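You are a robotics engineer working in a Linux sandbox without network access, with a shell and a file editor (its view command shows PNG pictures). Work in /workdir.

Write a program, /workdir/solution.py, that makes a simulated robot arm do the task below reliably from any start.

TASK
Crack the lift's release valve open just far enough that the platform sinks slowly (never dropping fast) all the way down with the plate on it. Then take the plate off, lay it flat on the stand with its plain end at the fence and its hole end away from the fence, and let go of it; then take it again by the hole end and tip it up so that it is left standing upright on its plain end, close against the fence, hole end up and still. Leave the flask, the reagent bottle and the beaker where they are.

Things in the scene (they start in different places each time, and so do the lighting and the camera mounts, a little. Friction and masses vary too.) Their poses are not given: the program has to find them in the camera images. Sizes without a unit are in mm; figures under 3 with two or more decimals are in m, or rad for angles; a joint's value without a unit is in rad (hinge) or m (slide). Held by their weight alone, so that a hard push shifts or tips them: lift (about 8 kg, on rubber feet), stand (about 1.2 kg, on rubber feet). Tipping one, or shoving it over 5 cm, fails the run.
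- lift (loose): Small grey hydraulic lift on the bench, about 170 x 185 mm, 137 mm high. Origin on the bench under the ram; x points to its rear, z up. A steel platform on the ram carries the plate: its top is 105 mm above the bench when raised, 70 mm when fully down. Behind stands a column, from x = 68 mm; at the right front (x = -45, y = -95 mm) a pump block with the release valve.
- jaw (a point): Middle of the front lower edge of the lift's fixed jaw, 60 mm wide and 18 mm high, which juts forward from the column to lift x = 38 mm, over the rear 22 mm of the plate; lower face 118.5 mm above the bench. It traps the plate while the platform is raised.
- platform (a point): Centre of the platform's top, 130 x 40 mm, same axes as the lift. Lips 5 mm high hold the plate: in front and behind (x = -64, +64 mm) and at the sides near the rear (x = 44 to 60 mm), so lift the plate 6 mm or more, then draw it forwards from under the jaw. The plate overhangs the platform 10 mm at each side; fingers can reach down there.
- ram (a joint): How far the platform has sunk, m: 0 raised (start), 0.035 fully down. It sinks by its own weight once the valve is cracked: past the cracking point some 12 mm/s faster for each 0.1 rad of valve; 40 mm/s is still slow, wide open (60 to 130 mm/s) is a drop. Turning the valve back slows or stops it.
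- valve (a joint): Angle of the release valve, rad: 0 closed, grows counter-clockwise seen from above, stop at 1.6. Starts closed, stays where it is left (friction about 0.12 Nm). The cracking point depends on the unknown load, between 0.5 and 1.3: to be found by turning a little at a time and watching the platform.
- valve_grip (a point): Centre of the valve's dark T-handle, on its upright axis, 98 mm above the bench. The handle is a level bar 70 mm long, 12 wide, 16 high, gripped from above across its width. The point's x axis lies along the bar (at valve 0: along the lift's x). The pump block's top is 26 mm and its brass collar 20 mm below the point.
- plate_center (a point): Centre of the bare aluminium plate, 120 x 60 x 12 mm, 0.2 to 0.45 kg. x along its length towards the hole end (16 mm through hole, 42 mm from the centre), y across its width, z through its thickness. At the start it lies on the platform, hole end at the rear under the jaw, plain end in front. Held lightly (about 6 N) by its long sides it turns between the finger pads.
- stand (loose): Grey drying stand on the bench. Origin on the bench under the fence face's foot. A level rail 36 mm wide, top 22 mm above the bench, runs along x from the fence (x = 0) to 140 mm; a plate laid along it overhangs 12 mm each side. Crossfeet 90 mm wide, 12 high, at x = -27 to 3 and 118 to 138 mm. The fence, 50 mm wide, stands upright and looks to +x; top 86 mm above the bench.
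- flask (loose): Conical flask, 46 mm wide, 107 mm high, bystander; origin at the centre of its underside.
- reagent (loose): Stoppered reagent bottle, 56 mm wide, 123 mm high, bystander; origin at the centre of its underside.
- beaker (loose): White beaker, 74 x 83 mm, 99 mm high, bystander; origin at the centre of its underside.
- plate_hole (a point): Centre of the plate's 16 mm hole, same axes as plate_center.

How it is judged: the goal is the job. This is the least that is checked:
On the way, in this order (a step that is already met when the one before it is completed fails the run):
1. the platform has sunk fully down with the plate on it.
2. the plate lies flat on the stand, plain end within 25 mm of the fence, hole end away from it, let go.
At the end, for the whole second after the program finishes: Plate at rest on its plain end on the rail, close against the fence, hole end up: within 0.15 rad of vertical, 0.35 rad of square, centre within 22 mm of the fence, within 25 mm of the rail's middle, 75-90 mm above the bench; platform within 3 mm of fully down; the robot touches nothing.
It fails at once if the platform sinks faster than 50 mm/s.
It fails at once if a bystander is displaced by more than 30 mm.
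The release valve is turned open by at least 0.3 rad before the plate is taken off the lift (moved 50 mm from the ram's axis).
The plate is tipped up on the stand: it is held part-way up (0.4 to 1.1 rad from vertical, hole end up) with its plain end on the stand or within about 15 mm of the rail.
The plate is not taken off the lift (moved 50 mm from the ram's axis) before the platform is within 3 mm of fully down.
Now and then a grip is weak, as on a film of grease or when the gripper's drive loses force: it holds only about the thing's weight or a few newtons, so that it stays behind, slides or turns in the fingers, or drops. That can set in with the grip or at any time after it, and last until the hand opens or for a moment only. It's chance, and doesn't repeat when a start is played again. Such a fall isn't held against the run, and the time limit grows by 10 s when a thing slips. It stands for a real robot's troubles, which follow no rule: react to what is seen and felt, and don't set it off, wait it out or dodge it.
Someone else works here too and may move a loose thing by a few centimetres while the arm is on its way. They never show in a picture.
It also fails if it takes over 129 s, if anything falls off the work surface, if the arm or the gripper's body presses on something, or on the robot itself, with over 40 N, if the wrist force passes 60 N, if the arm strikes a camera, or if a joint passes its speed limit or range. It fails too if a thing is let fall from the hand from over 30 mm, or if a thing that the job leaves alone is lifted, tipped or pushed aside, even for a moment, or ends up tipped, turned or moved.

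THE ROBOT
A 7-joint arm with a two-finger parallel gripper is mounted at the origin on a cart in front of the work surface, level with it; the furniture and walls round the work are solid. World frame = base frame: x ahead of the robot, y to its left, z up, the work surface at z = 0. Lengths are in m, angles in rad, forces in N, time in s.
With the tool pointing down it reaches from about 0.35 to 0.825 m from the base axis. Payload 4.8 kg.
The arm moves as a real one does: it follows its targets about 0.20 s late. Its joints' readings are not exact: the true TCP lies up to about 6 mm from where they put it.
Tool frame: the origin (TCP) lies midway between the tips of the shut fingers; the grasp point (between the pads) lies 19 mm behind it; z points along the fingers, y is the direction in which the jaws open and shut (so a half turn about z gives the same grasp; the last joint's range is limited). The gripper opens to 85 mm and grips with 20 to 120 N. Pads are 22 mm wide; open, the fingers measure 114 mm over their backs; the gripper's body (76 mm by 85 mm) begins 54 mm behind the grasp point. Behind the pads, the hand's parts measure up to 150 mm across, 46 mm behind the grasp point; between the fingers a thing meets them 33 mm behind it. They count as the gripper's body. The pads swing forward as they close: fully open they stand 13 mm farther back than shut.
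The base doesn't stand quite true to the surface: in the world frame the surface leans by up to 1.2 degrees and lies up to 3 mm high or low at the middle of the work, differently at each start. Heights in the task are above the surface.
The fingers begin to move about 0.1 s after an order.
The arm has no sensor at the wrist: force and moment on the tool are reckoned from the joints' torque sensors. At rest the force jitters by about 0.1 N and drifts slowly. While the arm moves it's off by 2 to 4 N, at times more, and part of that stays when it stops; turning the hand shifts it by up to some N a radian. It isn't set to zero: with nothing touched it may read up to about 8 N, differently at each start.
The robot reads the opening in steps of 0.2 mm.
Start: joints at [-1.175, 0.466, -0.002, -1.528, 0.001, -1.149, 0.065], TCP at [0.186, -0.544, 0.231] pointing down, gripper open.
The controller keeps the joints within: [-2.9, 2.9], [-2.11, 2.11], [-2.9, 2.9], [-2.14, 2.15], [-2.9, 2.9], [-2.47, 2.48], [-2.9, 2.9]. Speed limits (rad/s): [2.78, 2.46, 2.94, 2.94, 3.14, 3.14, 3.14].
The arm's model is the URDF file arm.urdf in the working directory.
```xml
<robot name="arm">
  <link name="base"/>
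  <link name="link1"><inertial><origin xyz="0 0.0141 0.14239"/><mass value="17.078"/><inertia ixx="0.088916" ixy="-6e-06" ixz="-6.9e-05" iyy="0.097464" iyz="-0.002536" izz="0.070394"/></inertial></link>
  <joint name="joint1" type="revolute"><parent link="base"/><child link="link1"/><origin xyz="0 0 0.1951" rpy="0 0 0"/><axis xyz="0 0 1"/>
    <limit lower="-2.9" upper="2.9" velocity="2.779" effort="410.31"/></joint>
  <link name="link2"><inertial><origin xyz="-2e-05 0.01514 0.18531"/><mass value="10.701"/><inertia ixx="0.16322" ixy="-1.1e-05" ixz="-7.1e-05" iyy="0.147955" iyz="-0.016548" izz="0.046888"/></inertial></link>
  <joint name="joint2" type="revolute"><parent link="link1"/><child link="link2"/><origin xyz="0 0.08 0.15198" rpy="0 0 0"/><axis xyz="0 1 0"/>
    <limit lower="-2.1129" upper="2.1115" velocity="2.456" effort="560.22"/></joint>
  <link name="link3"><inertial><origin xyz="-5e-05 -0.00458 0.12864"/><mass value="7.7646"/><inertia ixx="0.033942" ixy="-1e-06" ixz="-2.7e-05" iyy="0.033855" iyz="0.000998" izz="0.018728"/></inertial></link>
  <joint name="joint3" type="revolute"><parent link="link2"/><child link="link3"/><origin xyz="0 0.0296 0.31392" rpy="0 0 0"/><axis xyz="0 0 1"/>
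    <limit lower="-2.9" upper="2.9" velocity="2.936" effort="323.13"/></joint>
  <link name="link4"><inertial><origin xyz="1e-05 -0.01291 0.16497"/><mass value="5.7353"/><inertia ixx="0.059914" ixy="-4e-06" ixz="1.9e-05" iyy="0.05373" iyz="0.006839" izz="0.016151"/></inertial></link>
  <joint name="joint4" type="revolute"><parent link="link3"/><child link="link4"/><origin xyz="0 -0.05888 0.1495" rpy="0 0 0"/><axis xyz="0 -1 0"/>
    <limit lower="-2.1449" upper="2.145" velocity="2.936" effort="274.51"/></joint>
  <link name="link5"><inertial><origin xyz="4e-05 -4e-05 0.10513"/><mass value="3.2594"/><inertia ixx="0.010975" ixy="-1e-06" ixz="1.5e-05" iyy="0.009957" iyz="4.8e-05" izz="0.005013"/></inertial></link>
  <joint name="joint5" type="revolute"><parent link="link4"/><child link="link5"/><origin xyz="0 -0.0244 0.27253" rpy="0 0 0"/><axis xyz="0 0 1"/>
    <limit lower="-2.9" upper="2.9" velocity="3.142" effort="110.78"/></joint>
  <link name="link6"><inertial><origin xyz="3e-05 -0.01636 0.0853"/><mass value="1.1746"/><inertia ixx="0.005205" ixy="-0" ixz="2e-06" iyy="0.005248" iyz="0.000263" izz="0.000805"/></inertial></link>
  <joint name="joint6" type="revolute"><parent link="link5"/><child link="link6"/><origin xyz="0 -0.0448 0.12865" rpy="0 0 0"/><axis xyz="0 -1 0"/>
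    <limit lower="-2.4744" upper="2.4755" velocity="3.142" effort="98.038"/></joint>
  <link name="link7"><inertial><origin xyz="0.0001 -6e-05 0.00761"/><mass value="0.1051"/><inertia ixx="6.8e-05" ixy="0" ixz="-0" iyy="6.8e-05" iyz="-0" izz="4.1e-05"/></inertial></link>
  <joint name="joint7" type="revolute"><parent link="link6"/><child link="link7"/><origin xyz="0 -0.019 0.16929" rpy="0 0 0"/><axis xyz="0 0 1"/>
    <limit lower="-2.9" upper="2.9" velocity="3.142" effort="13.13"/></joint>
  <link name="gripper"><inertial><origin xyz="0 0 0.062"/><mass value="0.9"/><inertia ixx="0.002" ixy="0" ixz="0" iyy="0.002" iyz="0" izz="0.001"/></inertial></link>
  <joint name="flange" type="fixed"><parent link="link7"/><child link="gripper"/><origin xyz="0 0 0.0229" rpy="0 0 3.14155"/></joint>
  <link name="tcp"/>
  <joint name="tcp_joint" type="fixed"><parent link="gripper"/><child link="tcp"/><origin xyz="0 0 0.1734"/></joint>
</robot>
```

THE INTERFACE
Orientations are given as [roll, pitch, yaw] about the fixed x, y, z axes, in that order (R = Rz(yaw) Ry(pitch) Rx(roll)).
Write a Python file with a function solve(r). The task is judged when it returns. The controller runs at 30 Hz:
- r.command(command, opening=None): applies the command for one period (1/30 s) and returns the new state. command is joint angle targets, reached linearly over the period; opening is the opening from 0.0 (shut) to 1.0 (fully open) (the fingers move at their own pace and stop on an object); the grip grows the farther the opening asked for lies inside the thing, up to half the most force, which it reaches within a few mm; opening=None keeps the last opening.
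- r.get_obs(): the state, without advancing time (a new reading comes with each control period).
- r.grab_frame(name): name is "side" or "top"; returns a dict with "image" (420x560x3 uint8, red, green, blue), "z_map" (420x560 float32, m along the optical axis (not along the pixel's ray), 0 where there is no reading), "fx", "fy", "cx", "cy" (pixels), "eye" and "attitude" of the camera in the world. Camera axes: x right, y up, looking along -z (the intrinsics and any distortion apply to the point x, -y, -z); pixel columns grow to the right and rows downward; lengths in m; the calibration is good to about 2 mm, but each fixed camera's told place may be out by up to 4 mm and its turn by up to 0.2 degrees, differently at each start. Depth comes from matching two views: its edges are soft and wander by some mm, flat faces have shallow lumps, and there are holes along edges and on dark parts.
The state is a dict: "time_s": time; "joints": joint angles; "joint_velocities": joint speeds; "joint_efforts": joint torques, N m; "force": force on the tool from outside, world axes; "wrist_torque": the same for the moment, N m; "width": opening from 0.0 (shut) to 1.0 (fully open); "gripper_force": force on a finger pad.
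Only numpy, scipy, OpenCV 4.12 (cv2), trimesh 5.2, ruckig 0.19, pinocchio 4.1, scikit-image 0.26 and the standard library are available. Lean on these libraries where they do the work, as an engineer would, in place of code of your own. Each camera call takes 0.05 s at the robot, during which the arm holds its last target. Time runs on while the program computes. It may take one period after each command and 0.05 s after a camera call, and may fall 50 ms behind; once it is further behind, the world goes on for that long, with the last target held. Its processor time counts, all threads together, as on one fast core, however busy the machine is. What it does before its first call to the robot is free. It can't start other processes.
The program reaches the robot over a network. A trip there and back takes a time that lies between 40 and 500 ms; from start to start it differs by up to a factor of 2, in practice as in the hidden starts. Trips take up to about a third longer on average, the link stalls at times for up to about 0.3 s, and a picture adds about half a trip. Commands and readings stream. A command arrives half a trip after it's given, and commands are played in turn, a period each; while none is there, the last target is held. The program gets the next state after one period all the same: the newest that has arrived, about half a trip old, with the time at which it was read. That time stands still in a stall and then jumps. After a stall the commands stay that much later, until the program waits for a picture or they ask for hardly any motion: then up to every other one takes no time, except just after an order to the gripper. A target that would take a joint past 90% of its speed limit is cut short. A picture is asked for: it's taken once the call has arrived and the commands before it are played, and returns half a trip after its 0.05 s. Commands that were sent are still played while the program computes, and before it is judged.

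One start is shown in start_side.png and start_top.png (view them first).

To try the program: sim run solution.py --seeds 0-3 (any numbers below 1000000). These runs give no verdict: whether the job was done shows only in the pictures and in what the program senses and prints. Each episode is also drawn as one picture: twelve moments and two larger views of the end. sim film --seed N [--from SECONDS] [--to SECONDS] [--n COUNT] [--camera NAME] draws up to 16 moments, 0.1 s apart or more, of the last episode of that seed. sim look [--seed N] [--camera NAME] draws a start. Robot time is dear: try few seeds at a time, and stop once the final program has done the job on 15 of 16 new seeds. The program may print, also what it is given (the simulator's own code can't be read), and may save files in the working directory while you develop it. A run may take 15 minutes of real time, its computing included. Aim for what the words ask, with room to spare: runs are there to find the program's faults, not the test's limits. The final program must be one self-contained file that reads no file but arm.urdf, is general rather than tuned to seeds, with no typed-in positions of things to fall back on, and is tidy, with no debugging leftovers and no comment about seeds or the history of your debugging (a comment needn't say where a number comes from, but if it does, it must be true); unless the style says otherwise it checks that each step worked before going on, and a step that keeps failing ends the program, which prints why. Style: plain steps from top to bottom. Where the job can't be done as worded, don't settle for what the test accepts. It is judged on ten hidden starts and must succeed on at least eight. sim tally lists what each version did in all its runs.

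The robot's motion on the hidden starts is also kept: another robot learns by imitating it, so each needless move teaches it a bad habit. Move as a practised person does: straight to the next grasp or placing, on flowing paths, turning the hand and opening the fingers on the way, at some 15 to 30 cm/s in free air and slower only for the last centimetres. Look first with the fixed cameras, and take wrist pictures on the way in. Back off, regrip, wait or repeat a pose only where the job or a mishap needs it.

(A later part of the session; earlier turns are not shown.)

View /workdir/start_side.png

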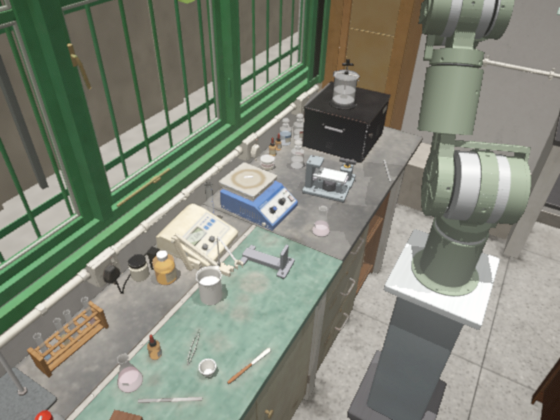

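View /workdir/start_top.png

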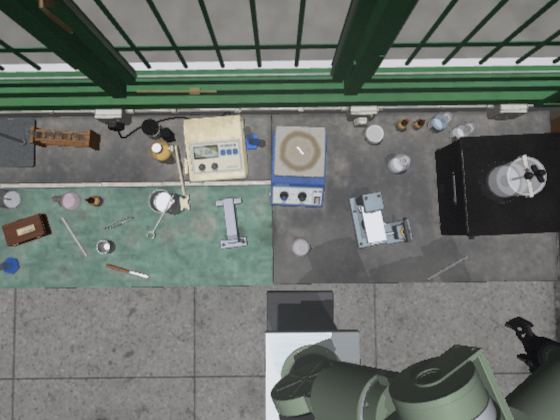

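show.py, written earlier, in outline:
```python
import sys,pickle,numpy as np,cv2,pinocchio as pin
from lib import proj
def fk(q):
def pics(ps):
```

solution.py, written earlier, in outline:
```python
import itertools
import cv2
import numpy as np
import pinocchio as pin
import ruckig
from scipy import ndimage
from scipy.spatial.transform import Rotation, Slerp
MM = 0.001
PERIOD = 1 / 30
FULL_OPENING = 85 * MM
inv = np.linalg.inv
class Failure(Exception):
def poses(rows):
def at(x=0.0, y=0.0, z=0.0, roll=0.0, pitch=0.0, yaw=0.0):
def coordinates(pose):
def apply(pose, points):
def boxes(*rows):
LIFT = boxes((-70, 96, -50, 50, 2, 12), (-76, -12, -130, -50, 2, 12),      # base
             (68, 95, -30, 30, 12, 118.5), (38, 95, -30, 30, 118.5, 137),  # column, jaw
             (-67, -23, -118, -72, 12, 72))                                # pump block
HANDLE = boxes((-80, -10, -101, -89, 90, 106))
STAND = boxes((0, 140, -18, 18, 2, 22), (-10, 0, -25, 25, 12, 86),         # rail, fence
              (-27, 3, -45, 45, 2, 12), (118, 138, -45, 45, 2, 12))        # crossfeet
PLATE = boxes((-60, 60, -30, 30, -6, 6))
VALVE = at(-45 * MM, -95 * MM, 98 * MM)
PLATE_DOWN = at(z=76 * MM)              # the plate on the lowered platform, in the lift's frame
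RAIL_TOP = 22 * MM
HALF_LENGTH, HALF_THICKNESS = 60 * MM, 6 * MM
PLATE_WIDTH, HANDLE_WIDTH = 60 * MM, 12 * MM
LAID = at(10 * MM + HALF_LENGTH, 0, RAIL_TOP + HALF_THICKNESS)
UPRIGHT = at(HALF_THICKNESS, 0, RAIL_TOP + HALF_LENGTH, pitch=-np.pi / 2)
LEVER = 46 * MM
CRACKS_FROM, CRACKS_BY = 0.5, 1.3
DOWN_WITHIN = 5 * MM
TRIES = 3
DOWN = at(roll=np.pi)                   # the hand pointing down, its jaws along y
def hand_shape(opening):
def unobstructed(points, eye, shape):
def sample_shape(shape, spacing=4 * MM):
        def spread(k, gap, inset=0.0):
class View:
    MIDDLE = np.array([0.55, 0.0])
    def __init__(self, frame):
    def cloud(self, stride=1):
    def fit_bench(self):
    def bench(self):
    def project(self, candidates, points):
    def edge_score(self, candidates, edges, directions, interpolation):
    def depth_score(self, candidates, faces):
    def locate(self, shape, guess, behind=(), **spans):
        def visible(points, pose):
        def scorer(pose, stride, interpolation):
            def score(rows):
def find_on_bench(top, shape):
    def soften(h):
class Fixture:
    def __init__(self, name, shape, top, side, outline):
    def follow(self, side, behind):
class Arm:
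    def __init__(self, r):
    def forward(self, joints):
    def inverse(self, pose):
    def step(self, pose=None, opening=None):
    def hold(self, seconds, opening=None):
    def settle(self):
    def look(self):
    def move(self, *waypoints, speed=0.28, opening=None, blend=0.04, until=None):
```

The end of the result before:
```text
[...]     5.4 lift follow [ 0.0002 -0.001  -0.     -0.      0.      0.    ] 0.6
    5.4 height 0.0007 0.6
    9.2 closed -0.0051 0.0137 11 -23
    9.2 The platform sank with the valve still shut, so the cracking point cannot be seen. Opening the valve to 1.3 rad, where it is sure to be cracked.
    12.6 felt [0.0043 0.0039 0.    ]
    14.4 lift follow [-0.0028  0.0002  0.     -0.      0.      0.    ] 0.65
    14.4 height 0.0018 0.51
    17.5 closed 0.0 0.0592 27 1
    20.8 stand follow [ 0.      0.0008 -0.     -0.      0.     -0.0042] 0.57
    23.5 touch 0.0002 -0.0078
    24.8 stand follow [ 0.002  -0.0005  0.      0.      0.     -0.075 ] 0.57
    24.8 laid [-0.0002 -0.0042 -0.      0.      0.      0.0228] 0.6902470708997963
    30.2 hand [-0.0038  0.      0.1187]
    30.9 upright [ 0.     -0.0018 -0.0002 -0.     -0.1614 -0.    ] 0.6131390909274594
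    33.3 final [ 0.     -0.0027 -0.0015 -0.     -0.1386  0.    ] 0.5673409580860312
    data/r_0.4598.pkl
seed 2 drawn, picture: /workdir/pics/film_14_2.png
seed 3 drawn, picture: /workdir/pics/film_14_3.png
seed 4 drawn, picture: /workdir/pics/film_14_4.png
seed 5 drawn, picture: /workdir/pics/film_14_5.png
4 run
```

```bash
cd /workdir; N=4 python show.py p 0.4632 0.4554 0.4598; python show.py t 0.5020 19.5 22 2; echo; python show.py t 0.4598 8 12.8 4; echo; python show.py t 0.4598 22.5 32 4; echo; python show.py t 0.4554 26.5 30.3 4
```

View /workdir/pics/a.png

```text
19.56 w 59.25 58.52 g 65.0 [ 0.6 -1.4 -3.1] [541.2 272.4  73.3] [ 0.2  0.4 10.6] -0.12
19.62 w 59.25 58.52 g 65.0 [ 0.6 -1.3 -3.2] [541.  272.4  65.1] [ 0.3  0.5 18.8] -0.12
19.68 w 59.25 59.19 g 28.6 [ 0.6 -1.3 -2.9] [540.2 272.4  55.7] [ 1.2  0.4 28.2] -0.12
19.75 w 59.25 59.36 g 21.4 [ 0.2 -1.1 -3.1] [538.6 272.6  46.2] [ 2.8  0.1 37.8] -0.12
19.82 w 59.25 59.36 g 21.4 [-0.7 -1.1 -3.3] [536.3 272.8  36.9] [ 4.9 -0.6 46.9] -0.12
19.91 w 59.25 59.36 g 21.4 [-0.9 -0.2 -2.8] [533.5 273.1  28.3] [ 8.2 -0.7 54.9] -0.12
19.98 w 59.25 59.36 g 21.4 [-0. -0. -3.] [531.1 273.3  21.5] [11.7 -0.3 61. ] -0.12
20.06 w 59.25 59.36 g 21.4 [ 0.3 -2.1 -2.9] [529.5 273.5  17.1] [14.7  0.3 61.6] -0.12
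20.12 w 59.25 59.36 g 21.4 [ 0.1 -0.4 -2.3] [528.7 273.6  15. ] [15.5  0.3 58. ] -0.12
20.18 w 59.25 59.36 g 21.4 [-0.2 -1.  -2.6] [528.5 273.6  14.4] [14.5 -0.  48.9] -0.12
20.25 w 59.25 59.36 g 21.4 [ 0.5 -0.9 -3.3] [528.5 273.6  14.4] [11.8 -0.6 37.3] -0.12
20.32 w 59.25 59.36 g 21.4 [ 1.4 -2.5 -3.5] [528.5 273.6  13.8] [ 8.2 -1.4 25.8] -0.12
20.38 w 59.25 59.36 g 21.4 [ 0.1  0.4 -4. ] [528.5 273.6  13.1] [ 4.2 -2.  15.9] -0.12
20.44 w 59.25 59.36 g 21.4 [ 2.7  0.9 -4.1] [528.5 273.6  12.3] [ 1.3 -2.4  9.8] -0.12
20.51 w 59.25 59.36 g 21.4 [ 0.5 -0.2 -3. ] [528.5 273.6  11.5] [-0.7 -2.   5.6] -0.12
20.57 w 59.25 59.36 g 21.4 [ 0.5 -1.6 -3.1] [528.5 273.6  10.7] [-1.1 -1.3  4.3] -0.12
20.64 w 59.25 59.36 g 21.4 [ 0.1 -1.7 -3.3] [528.5 273.6   9.9] [-0.8 -0.7  4.6] -0.12
20.72 w 59.25 59.36 g 21.4 [-0.  -1.4 -2.9] [528.5 273.6   9.1] [-0.2 -0.2  5.2] -0.12
20.78 w 59.25 59.36 g 21.4 [-0.5 -1.9 -3.1] [528.5 273.6   8.3] [0.3 0.1 5.9] -0.12
20.85 w 59.25 59.36 g 21.4 [-0.4 -2.2 -2.3] [528.5 273.6   7.5] [0.6 0.3 6.6] -0.12
20.92 w 59.25 59.36 g 21.4 [-1.1 -1.7 -2.7] [528.5 273.6   6.7] [0.8 0.4 7.3] -0.12
20.99 w 59.25 59.36 g 21.4 [-1.3 -1.2 -2.4] [528.5 273.6   5.9] [1.1 0.6 8. ] -0.12
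21.06 w 59.25 59.36 g 21.4 [-2.1 -1.5 -2.3] [528.5 273.6   5.1] [1.2 0.6 8.2] -0.12
21.12 w 59.25 59.36 g 21.4 [-3.  -1.1 -1.9] [528.5 273.6   4.3] [1.  0.5 7.9] -0.12
21.19 w 59.25 59.36 g 21.4 [-1.4 -1.3 -1.5] [528.5 273.6   3.5] [0.7 0.3 7.3] -0.12
21.23 w 59.25 59.36 g 21.4 [-1.4 -2.4 -1.9] [528.5 273.6   2.7] [0.4 0.2 7.1] -0.12

8.10 w 18.00 22.07 g 0.0 [-2.5 -4.8 -2.2] [383.7 186.8  90.4] [0.4 0.4 0.4] -0.07
8.25 w 16.93 20.90 g 0.0 [-2.6 -4.9 -2.1] [383.7 186.8  90.4] [0.4 0.4 0.4] -0.07
8.38 w 15.87 19.90 g 2.1 [ 0.  -1.3  0.4] [383.8 187.8  90.4] [ 0.2 -0.6  0.3] -0.07
8.49 w 14.80 19.40 g 3.8 [-0.6  2.6  2.2] [384.  191.4  90.4] [ 0.1 -4.2  0.2] -0.07
8.60 w 13.73 18.73 g 6.6 [-0.5  8.5  3.6] [384.  191.4  90.4] [ 0.1 -4.2  0.2] -0.07
8.68 w 12.67 18.06 g 7.0 [-0.7  8.9  5.5] [384.  191.6  90.4] [ 0.1 -4.   0.2] -0.07
8.91 w 11.60 16.39 g 11.6 [-2.5 17.7  8.9] [384.  191.7  90.5] [ 0.2 -3.7  0.2] -0.07
9.04 w 10.75 15.38 g 14.3 [-0.3 23.4 10.3] [384.  191.9  90.5] [ 0.2 -3.6  0.2] -0.07
9.12 w 10.75 14.55 g 12.1 [ 7.  19.7  9.7] [384.  191.8  90.5] [-0.  -3.   0.2] -0.07
9.28 w 10.75 13.38 g 12.3 [ 8.6 19.3 11.3] [384.  191.4  90.4] [-0.3 -1.9  0.2] -0.07
9.45 w 10.75 12.21 g 24.6 [10.  20.  14.3] [384.  191.2  90.4] [-0.4 -1.4  0.2] -0.07
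9.54 w 10.75 11.87 g 34.3 [10.6 18.7 16.4] [384.  191.2  90.4] [-0.4 -1.4  0.2] -0.07
9.72 w 10.75 11.54 g 39.7 [11.6 17.  17.8] [384.  191.3  90.4] [-0.4 -1.4  0.2] -0.07
9.84 w 10.75 11.54 g 39.7 [11.6 16.9 17.8] [384.  191.3  90.4] [-0.4 -1.4  0.2] -0.07
9.97 w 10.75 11.54 g 39.7 [11.7 17.  17.8] [384.  191.3  90.4] [-0.4 -1.4  0.2] -0.07
10.12 w 10.75 11.54 g 38.2 [12.6 15.2 16.3] [384.  191.3  90.4] [-0.4 -1.5  0.2] -0.05
10.22 w 10.75 11.54 g 38.1 [13.  12.9 16.6] [384.  191.3  90.4] [-0.4 -1.5  0.2] -0.03
10.37 w 10.75 11.54 g 37.8 [13.   5.8 17.3] [384.  191.   90.4] [-0.5 -1.2  0.2] 0.04
10.51 w 10.75 11.54 g 37.5 [12.8  1.4 17.1] [384.3 190.   90.4] [-0.8 -0.3  0.2] 0.12
10.65 w 10.75 11.54 g 37.8 [13.1 -9.9 19.2] [384.7 188.6  90.4] [-1.2  1.   0.2] 0.20
10.78 w 10.75 11.54 g 38.4 [ 14.6 -17.9  22.1] [385.2 187.2  90.4] [-1.8  2.3  0.3] 0.28
10.88 w 10.75 11.54 g 38.9 [ 16.  -23.2  22.4] [385.8 186.2  90.4] [-2.3  3.2  0.3] 0.34
11.05 w 10.75 11.54 g 38.9 [ 18.7 -24.   19.3] [386.3 185.5  90.4] [-2.7  3.6  0.3] 0.44
11.19 w 10.75 11.54 g 38.5 [ 18.9 -22.6  16.1] [386.8 185.1  90.4] [-3.   3.7  0.3] 0.52
11.31 w 10.75 11.54 g 37.1 [13.5 -5.2 14.1] [387.2 184.9  90.4] [-3.1  3.3  0.3] 0.59
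11.46 w 10.75 11.54 g 36.8 [ 6.5 11.9 13.8] [387.4 185.1  90.4] [-2.8  2.4  0.3] 0.69
11.59 w 10.75 11.54 g 37.2 [ 4.6 24.3 12.6] [387.4 185.5  90.4] [-2.6  1.5  0.3] 0.77
11.72 w 10.75 11.54 g 37.4 [ 3.2 29.4 12.6] [387.2 185.9  90.4] [-2.2  0.7  0.3] 0.84
11.86 w 10.75 11.54 g 37.3 [ 3.9 33.6  9.2] [387.  186.3  90.4] [-1.8 -0.   0.3] 0.93
11.98 w 10.75 11.54 g 37.0 [ 5.9 33.2 10.5] [386.8 186.6  90.4] [-1.3 -0.4  0.3] 1.00
12.11 w 10.75 11.54 g 36.2 [12.5 27.8  7.8] [386.7 186.8  90.4] [-1.1 -0.7  0.3] 1.07
12.25 w 10.75 11.54 g 36.1 [14.7 22.6  8.9] [386.6 186.8  90.5] [-0.9 -0.7  0.3] 1.15
12.38 w 10.75 11.54 g 36.3 [17.9 20.6  7.2] [386.6 186.8  90.5] [-0.9 -0.7  0.3] 1.19
12.53 w 36.00 11.54 g 35.9 [13.9 15.8  3.4] [386.6 186.8  90.5] [-0.7 -0.7  0.4] 1.22
12.65 w 36.01 11.54 g 36.0 [14.3 15.1  4.3] [386.6 186.8  90.5] [-0.7 -0.7  0.3] 1.23
12.77 w 36.72 11.54 g 36.0 [14.2 15.   4.2] [386.6 186.8  93.5] [-0.7 -0.7 -2.7] 1.23

22.54 w 59.25 59.36 g 19.6 [-1.5 -3.6 -3.3] [ 574.4 -187.3    9.6] [ 6.  -2.  23.5] -0.19
22.69 w 59.25 59.36 g 19.6 [-0.2 -3.  -3.6] [ 574.4 -187.3    8. ] [-0.7 -0.4  7.6] -0.19
22.79 w 59.25 59.36 g 19.6 [-1.  -2.4 -2.1] [ 574.4 -187.3    6.4] [-1.6 -0.2  5.5] -0.19
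22.93 w 59.25 59.36 g 19.6 [-0.7 -4.2 -2.9] [ 574.4 -187.3    4.8] [-0.2 -0.6  6.7] -0.19
23.09 w 59.25 59.36 g 19.6 [-1.  -3.5 -3.6] [ 574.4 -187.3    3.3] [ 0.7 -0.9  8.1] -0.19
23.19 w 59.25 59.36 g 19.6 [-0.8 -4.  -2.9] [ 574.4 -187.3    1.7] [ 0.9 -1.4  9.6] -0.19
23.32 w 59.25 59.36 g 19.6 [-1.8 -3.6 -2.7] [ 574.4 -187.3    0.1] [ 0.9 -1.6  9.7] -0.19
23.49 w 78.00 59.36 g 23.1 [-1.1 -3.5 45.1] [ 574.4 -187.3   -1.1] [ 0.2 -1.2  7.5] -0.19
23.62 w 78.00 59.36 g 22.9 [-4.6  1.3 41.1] [ 574.4 -187.3   -1.1] [ 0.3 -1.2  6.7] -0.19
23.75 w 78.00 59.36 g 22.9 [-7.7  0.1 41.3] [ 574.4 -187.3   -1.1] [ 0.5 -1.3  5.9] -0.19
23.79 w 78.00 59.36 g 23.4 [-6.2  0.2 43.8] [ 574.4 -187.3    0.5] [ 0.6 -1.3  4. ] -0.19
24.01 w 78.00 64.04 g 0.0 [-1.3 -5.6  0. ] [ 576.7 -187.8    8.7] [-1.3 -1.  -7.2] -0.19
24.16 w 78.00 77.92 g 0.0 [-2.6 -6.2  0.1] [ 590.7 -190.5   18.6] [-16.7   2.2 -19.7] -0.19
24.29 w 78.00 77.92 g 0.0 [-1.7 -6.2  0.6] [ 609.7 -194.2   27.6] [-35.9   6.4 -29.3] -0.19
24.43 w 78.00 77.92 g 0.0 [-1.9 -6.   0.4] [ 622.9 -196.8   33.9] [-49.1   8.9 -35.5] -0.19
24.56 w 78.00 77.92 g 0.0 [-1.  -5.2 -1.6] [ 627.3 -197.7   35.9] [-55.6  10.4 -36.4] -0.19
24.70 w 78.00 77.92 g 0.0 [-3.3 -3.4 -0.7] [ 627.5 -197.7   36. ] [-50.7   9.3 -26.4] -0.19
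24.78 w 78.00 77.92 g 0.0 [-0.8 -2.3 -1.9] [ 627.5 -197.7   36. ] [-36.5   5.7 -16.1] -0.19
25.53 w 77.16 77.92 g 0.0 [-1.2 -4.4 -0.6] [ 627.5 -197.7   34.5] [-0.5  0.5  1.3] -0.19
25.67 w 72.43 77.92 g 0.0 [-1.3 -4.4 -0.1] [ 627.5 -197.7   26.3] [-0.3 -0.1  9.8] -0.19
25.73 w 68.00 77.92 g 0.0 [-1.2 -4.1 -0.2] [ 627.5 -197.7   15.8] [-0.2 -0.1 20.3] -0.19
25.97 w 68.00 77.59 g 0.0 [-1.4 -4.3 -0.2] [ 627.5 -197.7   11.2] [-0.1 -0.3 25. ] -0.19
26.07 w 67.00 77.25 g 0.0 [-1.5 -4.1 -0.2] [ 627.5 -197.7   11. ] [-0.1 -0.3 25.2] -0.19
26.21 w 65.00 72.74 g 0.0 [-1.5 -4.3  0.5] [ 627.5 -197.7   11. ] [-0.8 -0.1 22.9] -0.19
26.34 w 63.00 68.06 g 0.0 [ 0.7 -3.6  0.3] [ 627.5 -197.7   11. ] [ 1.4 -0.8 14.6] -0.19
26.48 w 61.00 68.06 g 0.0 [-1.2 -3.2 -0.6] [ 627.5 -197.7   11. ] [ 1.1 -0.8  3.8] -0.19
26.62 w 59.45 67.05 g 0.0 [-0.6 -2.8  0.2] [ 627.5 -197.7   11. ] [ 0.9 -0.8 -1. ] -0.19
26.76 w 59.45 64.88 g 0.0 [-0.8 -2.6  0.3] [ 627.5 -197.7   11. ] [ 0.5 -0.7 -1.4] -0.19
26.88 w 59.45 63.04 g 0.0 [-1.7 -1.9  0.6] [ 627.5 -197.7   11. ] [-0.9 -0.3 -2.2] -0.19
26.99 w 59.45 61.37 g 0.0 [-0.6 -2.7 -0.1] [ 627.5 -197.7   11. ] [-0.8 -0.  -1.9] -0.19
27.15 w 59.45 59.53 g 7.7 [ 0.2 -2.7 -2. ] [ 627.5 -197.7   11. ] [-0.   0.1 -0.4] -0.19
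27.29 w 59.45 59.53 g 7.7 [-1.1 -3.4 -2.3] [ 627.4 -197.7   11.4] [ 0.2  0.  -0.2] -0.19
27.42 w 59.45 59.53 g 7.7 [-0.9 -3.5 -2.3] [ 627.2 -197.7   13.4] [ 0.4  0.  -2.3] -0.19
27.45 w 59.45 59.53 g 7.7 [-0.9 -3.4 -2.3] [ 626.7 -197.7   17.8] [ 0.9  0.  -6.6] -0.19
27.69 w 59.45 59.53 g 7.7 [-0.9 -3.2 -2.4] [ 625.5 -197.6   24.4] [  2.1  -0.1 -13.2] -0.19
27.82 w 59.45 59.53 g 7.7 [-1.  -3.2 -2.4] [ 623.4 -197.3   33.1] [  4.2  -0.4 -21.9] -0.19
27.93 w 59.45 59.53 g 7.7 [-0.9 -3.1 -2.4] [ 620.2 -196.8   42.8] [  7.4  -0.8 -31.6] -0.19
28.09 w 59.45 59.53 g 7.7 [-1.2 -3.5 -3.2] [ 616.  -196.2   52.4] [ 12.2  -1.7 -39.9] -0.19
28.16 w 59.45 59.53 g 7.4 [-2.1 -3.1 -4.3] [ 611.  -195.4   61.5] [ 17.9  -2.7 -47.5] -0.19
28.37 w 59.45 59.53 g 6.4 [-1.1 -3.1 -3.4] [ 605.2 -194.4   70.2] [ 21.2  -2.9 -47.5] -0.19
28.50 w 59.45 59.53 g 6.3 [-0.9 -4.  -1.6] [ 598.6 -193.2   78.2] [ 26.   -3.5 -47. ] -0.19
28.62 w 59.45 59.53 g 6.3 [-1.5 -2.9 -3.4] [ 591.4 -191.9   85.7] [ 30.6  -4.1 -45.3] -0.19
28.76 w 59.45 59.53 g 6.3 [-0.2 -3.3 -2.7] [ 583.5 -190.5   92.4] [ 34.7  -4.5 -42.2] -0.19
28.85 w 59.45 59.53 g 6.3 [-0.3 -6.  -3.5] [ 575.1 -189.    98.3] [ 40.   -5.2 -41.8] -0.19
29.00 w 59.45 59.53 g 6.3 [-1.2 -3.3 -4.3] [ 566.4 -187.4  103.5] [ 42.6  -5.3 -37.3] -0.19
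29.15 w 59.46 59.53 g 6.3 [-0.7 -3.7 -3.3] [ 557.6 -185.7  107.8] [ 43.9  -6.6 -32.5] -0.19
29.25 w 59.49 59.53 g 6.3 [ 0.5 -2.9 -2.4] [ 548.3 -184.   111.2] [ 47.8  -8.  -30.1] -0.19
29.42 w 59.53 59.53 g 6.2 [-1.4 -5.5 -3.7] [ 538.7 -182.2  113.7] [ 47.8  -8.5 -23.7] -0.19
29.56 w 59.56 59.53 g 6.2 [-1.5 -4.6 -2.6] [ 529.3 -180.3  115.2] [ 48.   -8.6 -18.6] -0.19
29.69 w 59.59 59.53 g 6.2 [-1.6 -4.1 -2.6] [ 521.2 -178.8  115.8] [ 46.5  -8.3 -13.8] -0.19
29.82 w 59.60 59.53 g 6.1 [-2.  -4.8 -1.9] [ 515.3 -177.6  115.9] [43.7 -7.9 -9.4] -0.19
29.97 w 59.60 59.53 g 6.1 [ 0.7 -5.2 -2.5] [ 511.6 -176.9  115.8] [38.3 -7.  -5.5] -0.19
30.07 w 59.60 59.53 g 5.8 [ 0.4 -2.7 -1.9] [ 510.1 -176.6  115.7] [32.4 -5.9 -3.2] -0.19
30.21 w 59.60 59.53 g 4.7 [ 0.5 -4.6 -3.5] [ 509.9 -176.6  115.7] [23.2 -4.3 -1.1] -0.19
30.33 w 59.60 59.53 g 3.9 [ 1.  -2.3 -3.4] [ 509.2 -176.4  114.9] [15.9 -2.9  0.9] -0.19
30.46 w 59.60 59.53 g 3.6 [ 1.7 -2.9 -2.3] [ 507.8 -176.1  113.5] [10.8 -2.   2.7] -0.19
30.62 w 59.60 59.53 g 3.6 [ 1.  -3.8 -2. ] [ 506.4 -175.8  112.1] [ 6.5 -1.2  3.8] -0.19
30.77 w 59.60 59.53 g 3.6 [ 0.7 -2.7 -3.1] [ 506.  -175.8  111.7] [ 4.7 -0.9  3.8] -0.19
30.89 w 59.60 59.53 g 3.6 [ 1.  -3.5 -3.2] [ 506.  -175.8  111.7] [ 4.1 -0.8  3.6] -0.19
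31.61 w 60.50 59.70 g 4.7 [ 0.8 -3.6 10. ] [ 506.  -175.8  111.7] [ 0.8 -0.2  0.8] -0.19
31.69 w 61.70 59.70 g 4.7 [ 0.6 -3.7 10.4] [ 506.  -175.8  111.7] [ 0.8 -0.2  0.7] -0.19
31.88 w 62.90 59.70 g 4.7 [ 0.5 -3.7 10.5] [ 506.  -175.8  111.7] [ 0.8 -0.2  0.7] -0.19
31.98 w 78.00 59.70 g 1.5 [ 1.1 -4.2  3.1] [ 506.  -175.8  111.7] [ 0.8 -0.2  0.7] -0.19

26.52 w 59.45 59.53 g 6.1 [ 0.7  0.8 -4.1] [ 557.8 -201.6   66.7] [ 16.2  -2.4 -34.9] -0.17
26.69 w 59.45 59.53 g 6.0 [ 0.6  0.2 -3.8] [ 551.6 -200.6   75. ] [ 18.9  -2.3 -31.4] -0.17
26.82 w 59.45 59.53 g 6.0 [-0.3 -1.5 -3.9] [ 544.7 -199.4   82.8] [ 22.2  -2.4 -30.1] -0.17
26.98 w 59.45 59.53 g 5.9 [ 1.3  0.  -2.8] [ 537.1 -198.1   89.9] [ 23.7  -1.8 -25.9] -0.17
27.12 w 59.45 59.53 g 5.9 [ 0.5  1.3 -2.8] [ 528.9 -196.8   96.2] [ 25.7  -2.5 -24. ] -0.17
27.26 w 59.45 59.53 g 5.9 [-0.9 -0.7 -4.3] [ 520.2 -195.3  101.8] [ 26.8  -3.8 -21.3] -0.17
27.38 w 59.45 59.53 g 5.9 [-0.8  0.4 -3.5] [ 511.5 -193.8  106.6] [ 28.4  -4.6 -19.2] -0.17
27.51 w 59.47 59.53 g 5.9 [-1.2  0.5 -2.7] [ 502.4 -192.3  110.4] [ 30.   -5.1 -16.8] -0.17
27.63 w 59.50 59.53 g 5.9 [ 0.6 -0.7 -4.8] [ 493.  -190.7  113.4] [ 31.5  -5.4 -14.3] -0.17
27.76 w 59.54 59.53 g 5.8 [-0.  -0.8 -3.7] [ 483.3 -189.   115.5] [ 32.7  -5.6 -11.5] -0.17
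27.86 w 59.57 59.53 g 5.8 [ 0.9 -2.5 -2.6] [ 474.  -187.4  116.6] [34.8 -5.9 -9.2] -0.17
28.03 w 59.59 59.53 g 5.7 [-0.2 -0.2 -3.5] [ 466.4 -186.1  116.9] [29.5 -4.9 -4.9] -0.17
28.18 w 59.60 59.53 g 5.0 [ 0.8  0.1 -2.5] [ 461.  -185.1  116.7] [25.6 -4.4 -2.2] -0.17
28.31 w 59.60 59.53 g 4.1 [ 1.4 -0.5 -3.6] [ 457.9 -184.6  116.5] [19.6 -3.5 -0.3] -0.17
28.45 w 59.60 59.53 g 3.3 [ 1.5  1.4 -4. ] [ 456.9 -184.4  116.5] [12.  -2.3  0.6] -0.17
28.57 w 59.60 59.53 g 3.3 [ 1.9  0.6 -3. ] [ 456.7 -184.4  116.4] [ 6.8 -1.4  0.7] -0.17
28.72 w 59.60 59.53 g 3.2 [ 1.4  1.1 -2.7] [ 455.7 -184.2  115.3] [ 3.3 -0.8  1.3] -0.17
28.85 w 59.60 59.53 g 3.2 [ 2.1  1.2 -3. ] [ 454.3 -184.   113.9] [ 2.9 -0.8  2.4] -0.17
28.98 w 59.60 59.53 g 3.2 [ 2.3  0.9 -3.1] [ 453.  -183.7  112.5] [ 3.8 -0.9  3.6] -0.17
29.12 w 59.60 59.53 g 3.2 [ 1.8  1.3 -2.6] [ 452.9 -183.7  112.4] [ 3.3 -0.9  3.1] -0.17
29.23 w 59.60 59.53 g 3.2 [ 1.7  1.4 -3.2] [ 452.9 -183.7  112.4] [ 2.1 -0.6  2. ] -0.17
29.76 w 60.80 59.70 g 3.9 [1.3 1.3 8.8] [ 452.9 -183.7  112.4] [ 0.3 -0.5  0.5] -0.17
29.88 w 62.00 59.70 g 3.9 [1.3 1.3 9.3] [ 452.9 -183.7  112.4] [ 0.3 -0.5  0.5] -0.17
30.00 w 63.20 60.20 g 0.1 [0.9 1.2 1. ] [ 452.9 -183.7  112.4] [ 0.3 -0.4  0.5] -0.17
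30.13 w 78.00 61.37 g 0.0 [0.7 1.3 1.3] [ 452.9 -183.7  112.4] [ 0.3 -0.4  0.5] -0.17
30.27 w 78.00 62.54 g 0.0 [0.7 1.3 1.3] [ 452.9 -183.7  112.6] [ 0.3 -0.4  0.3] -0.17
```

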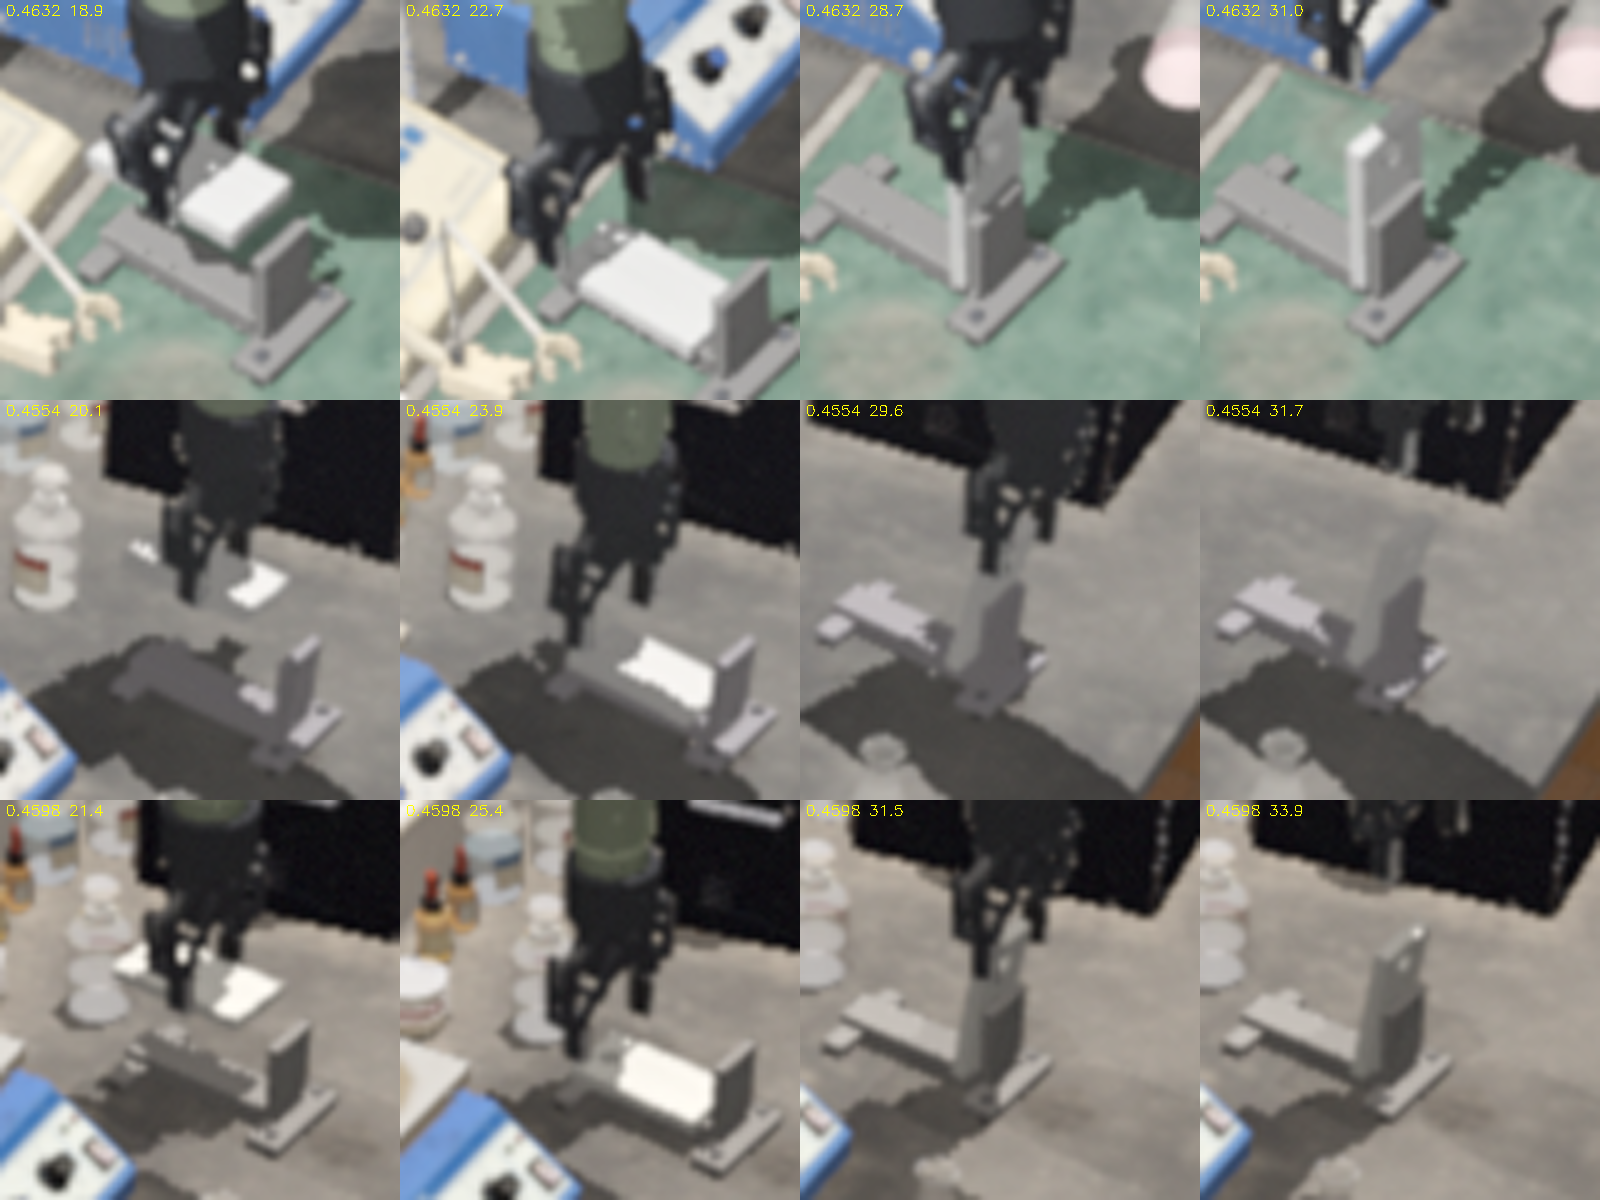

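```bash
cd /workdir; mkdir -p old; for f in data/r_*; do cp $f old/a_$(basename $f); done; cat > tune.py <<'E'
import sys,pickle,glob,numpy as np,cv2,solution as S
from solution import *
from show import fk
S.print=lambda *a:None
def mk(mode,c,dw):
    class V(View):
        def __init__(s,f):
            View.__init__(s,f);I=s.image
            if mode>=1: I=np.log(I+20)*130
            if mode==2: m=I.mean(-1,keepdims=True);I=m+(I-m)*3
            s.gradients=[cv2.Scharr(I,-1,*o,scale=1/32)*(6/c) for o in((1,0),(0,1))]
        def depth_score(s,a,b): return View.depth_score(s,a,b)*dw
    return V
for mode,c,dw in [(0,6,1),(0,2,1),(1,3,1),(2,3,1),(2,1.5,1),(2,6,1),(2,3,3)]:
    V=mk(mode,c,dw);print('==',mode,c,dw)
    for p in sorted(glob.glob('old/a_*')):
        log,fr=pickle.load(open(p,'rb'));vs=[V(x[1]) for x in fr];st=Fixture('s',STAND,vs[0],vs[1],STAND);out=''
        for k in (3,4,5):
            if k>=len(fr):continue
            o=fr[k][2];hand=(hand_shape(o['width']*.085),fk(o['joints']));beh=[hand]
            if k==4: beh.append((PLATE,hand[1]@inv(at(-8*MM,0,-18*MM)@DOWN)))
            if k==5: beh.append((PLATE,st.seen@LAID))
            q,sc=vs[k].locate(STAND,st.seen,beh,x=48*MM,y=48*MM,yaw=.18);out+=str((coordinates(inv(st.seen)@q)[[0,1,5]]*1000).round().astype(int))
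            if k==3 or (k==4 and '4632' in p): st.seen=q
        if len(fr)>5:
            q,sc=vs[5].locate(PLATE,st.seen@LAID,[hand,(STAND,st.seen)],x=12*MM,y=12*MM,yaw=.12);out+=' laid '+str((coordinates(inv(st.seen@LAID)@q)[[0,1,5]]*1000).round().astype(int))
            o=fr[7][2];hand=(hand_shape(o['width']*.085),fk(o['joints']))
            q,sc=vs[7].locate(PLATE,st.seen@UPRIGHT,[hand,(STAND,st.seen)],y=8*MM,z=12*MM,pitch=.24);out+=' up '+str((coordinates(inv(st.seen@UPRIGHT)@q)[[1,2,4]]*1000).round().astype(int))
        print(p[-10:-4],out)
E
python tune.py
```

```text
== 0 6 1
0.4554 [-18  21 -22][ 2 -9 79][  0  -1 -34] laid [-8 -8 64] up [  -7   -2 -116]
0.4598 [ 0 -1 -4][0 2 4][   2    0 -105] laid [ 0 -3  7] up [  -2   -2 -131]
0.4632 [ 0  0 -4][18 -7 -4][0 0 8] laid [  7  -4 -15] up [ -6  -2 -11]
0.5020 [0 0 7][0 0 0]
== 0 2 1
0.4554 [-18  20 -19][ 2 -9 86][  1  -2 -22] laid [-7 -8 68] up [  -5   -1 -105]
0.4598 [ 0 -2 -7][ 0  2 11][  2  -1 -86] laid [ 0 -2 37] up [  -1   -1 -142]
0.4632 [ 0  0 -4][18 -7  0][1 0 8] laid [  7  -4 -15] up [ -6  -3 -15]
0.5020 [0 0 4][0 0 4]
== 1 3 1
0.4554 [-18  21 -26][-1 -1  0][ 1 -2 49] laid [-1 -8 49] up [  -6   -1 -116]
0.4598 [ 0 -2  4][0 2 7][  2  -1 -94] laid [ 0 -2 15] up [  -1   -1 -139]
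0.4632 [ 0  0 -7][18 -7  7][1 0 4] laid [  9  -5 -11] up [ -6  -3 -15]
0.5020 [0 0 7][0 0 0]
== 2 3 1
0.4554 [-17  20 -11][  0   0 -19][ 1 -1 30] laid [-7 -8 68] up [  -6   -2 -120]
0.4598 [ 0 -1 19][ 1  0 -8][   2   -1 -101] laid [ -1  -4 -23] up [  -3   -3 -146]
0.4632 [ 0  0 -4][18 -6 11][0 0 0] laid [  8  -5 -19] up [ -6  -2 -15]
0.5020 [0 0 4][0 0 4]
== 2 1.5 1
0.4554 [-17  20 -11][  0   0 -15][ 1 -1 30] laid [-1 -8 41] up [  -5   -1 -116]
0.4598 [ 1 -2  8][0 2 4][  1  -1 -97] laid [ 0 -3 19] up [  -1   -2 -128]
0.4632 [ 0 -1 11][18 -6 -4][1 0 8] laid [ 8 -4 -7] up [ -6  -2 -11]
0.5020 [0 0 0][0 0 7]
== 2 6 1
0.4554 [-16  20 -19][ 1 -8 90][ 0 -2 -4] laid [-8 -8 37] up [  -6   -2 -142]
0.4598 [ 0  0 -8][0 2 4][  2   0 -90] laid [-2 -1 -8] up [  -2   -1 -139]
0.4632 [ 0 -1 15][17 -6 -4][0 0 4] laid [  8  -5 -11] up [-6 -2 -4]
0.5020 [0 0 4][0 0 4]
== 2 3 3
0.4554 [-17  21 -26][ 0 -4 34][  0  -1 -45] laid [  4   4 -11] up [ -8  -1 -94]
0.4598 [ 4 -1 11][ -3   2 -15][ -2   0 -90] laid [ -7  -3 -56] up [  -2    2 -131]
0.4632 [-1  0 -8][18 -6 11][ 2 -1 19] laid [  7  -5 -26] up [ -7  -3 -26]
0.5020 [0 0 0][ 0 -2 34]
```

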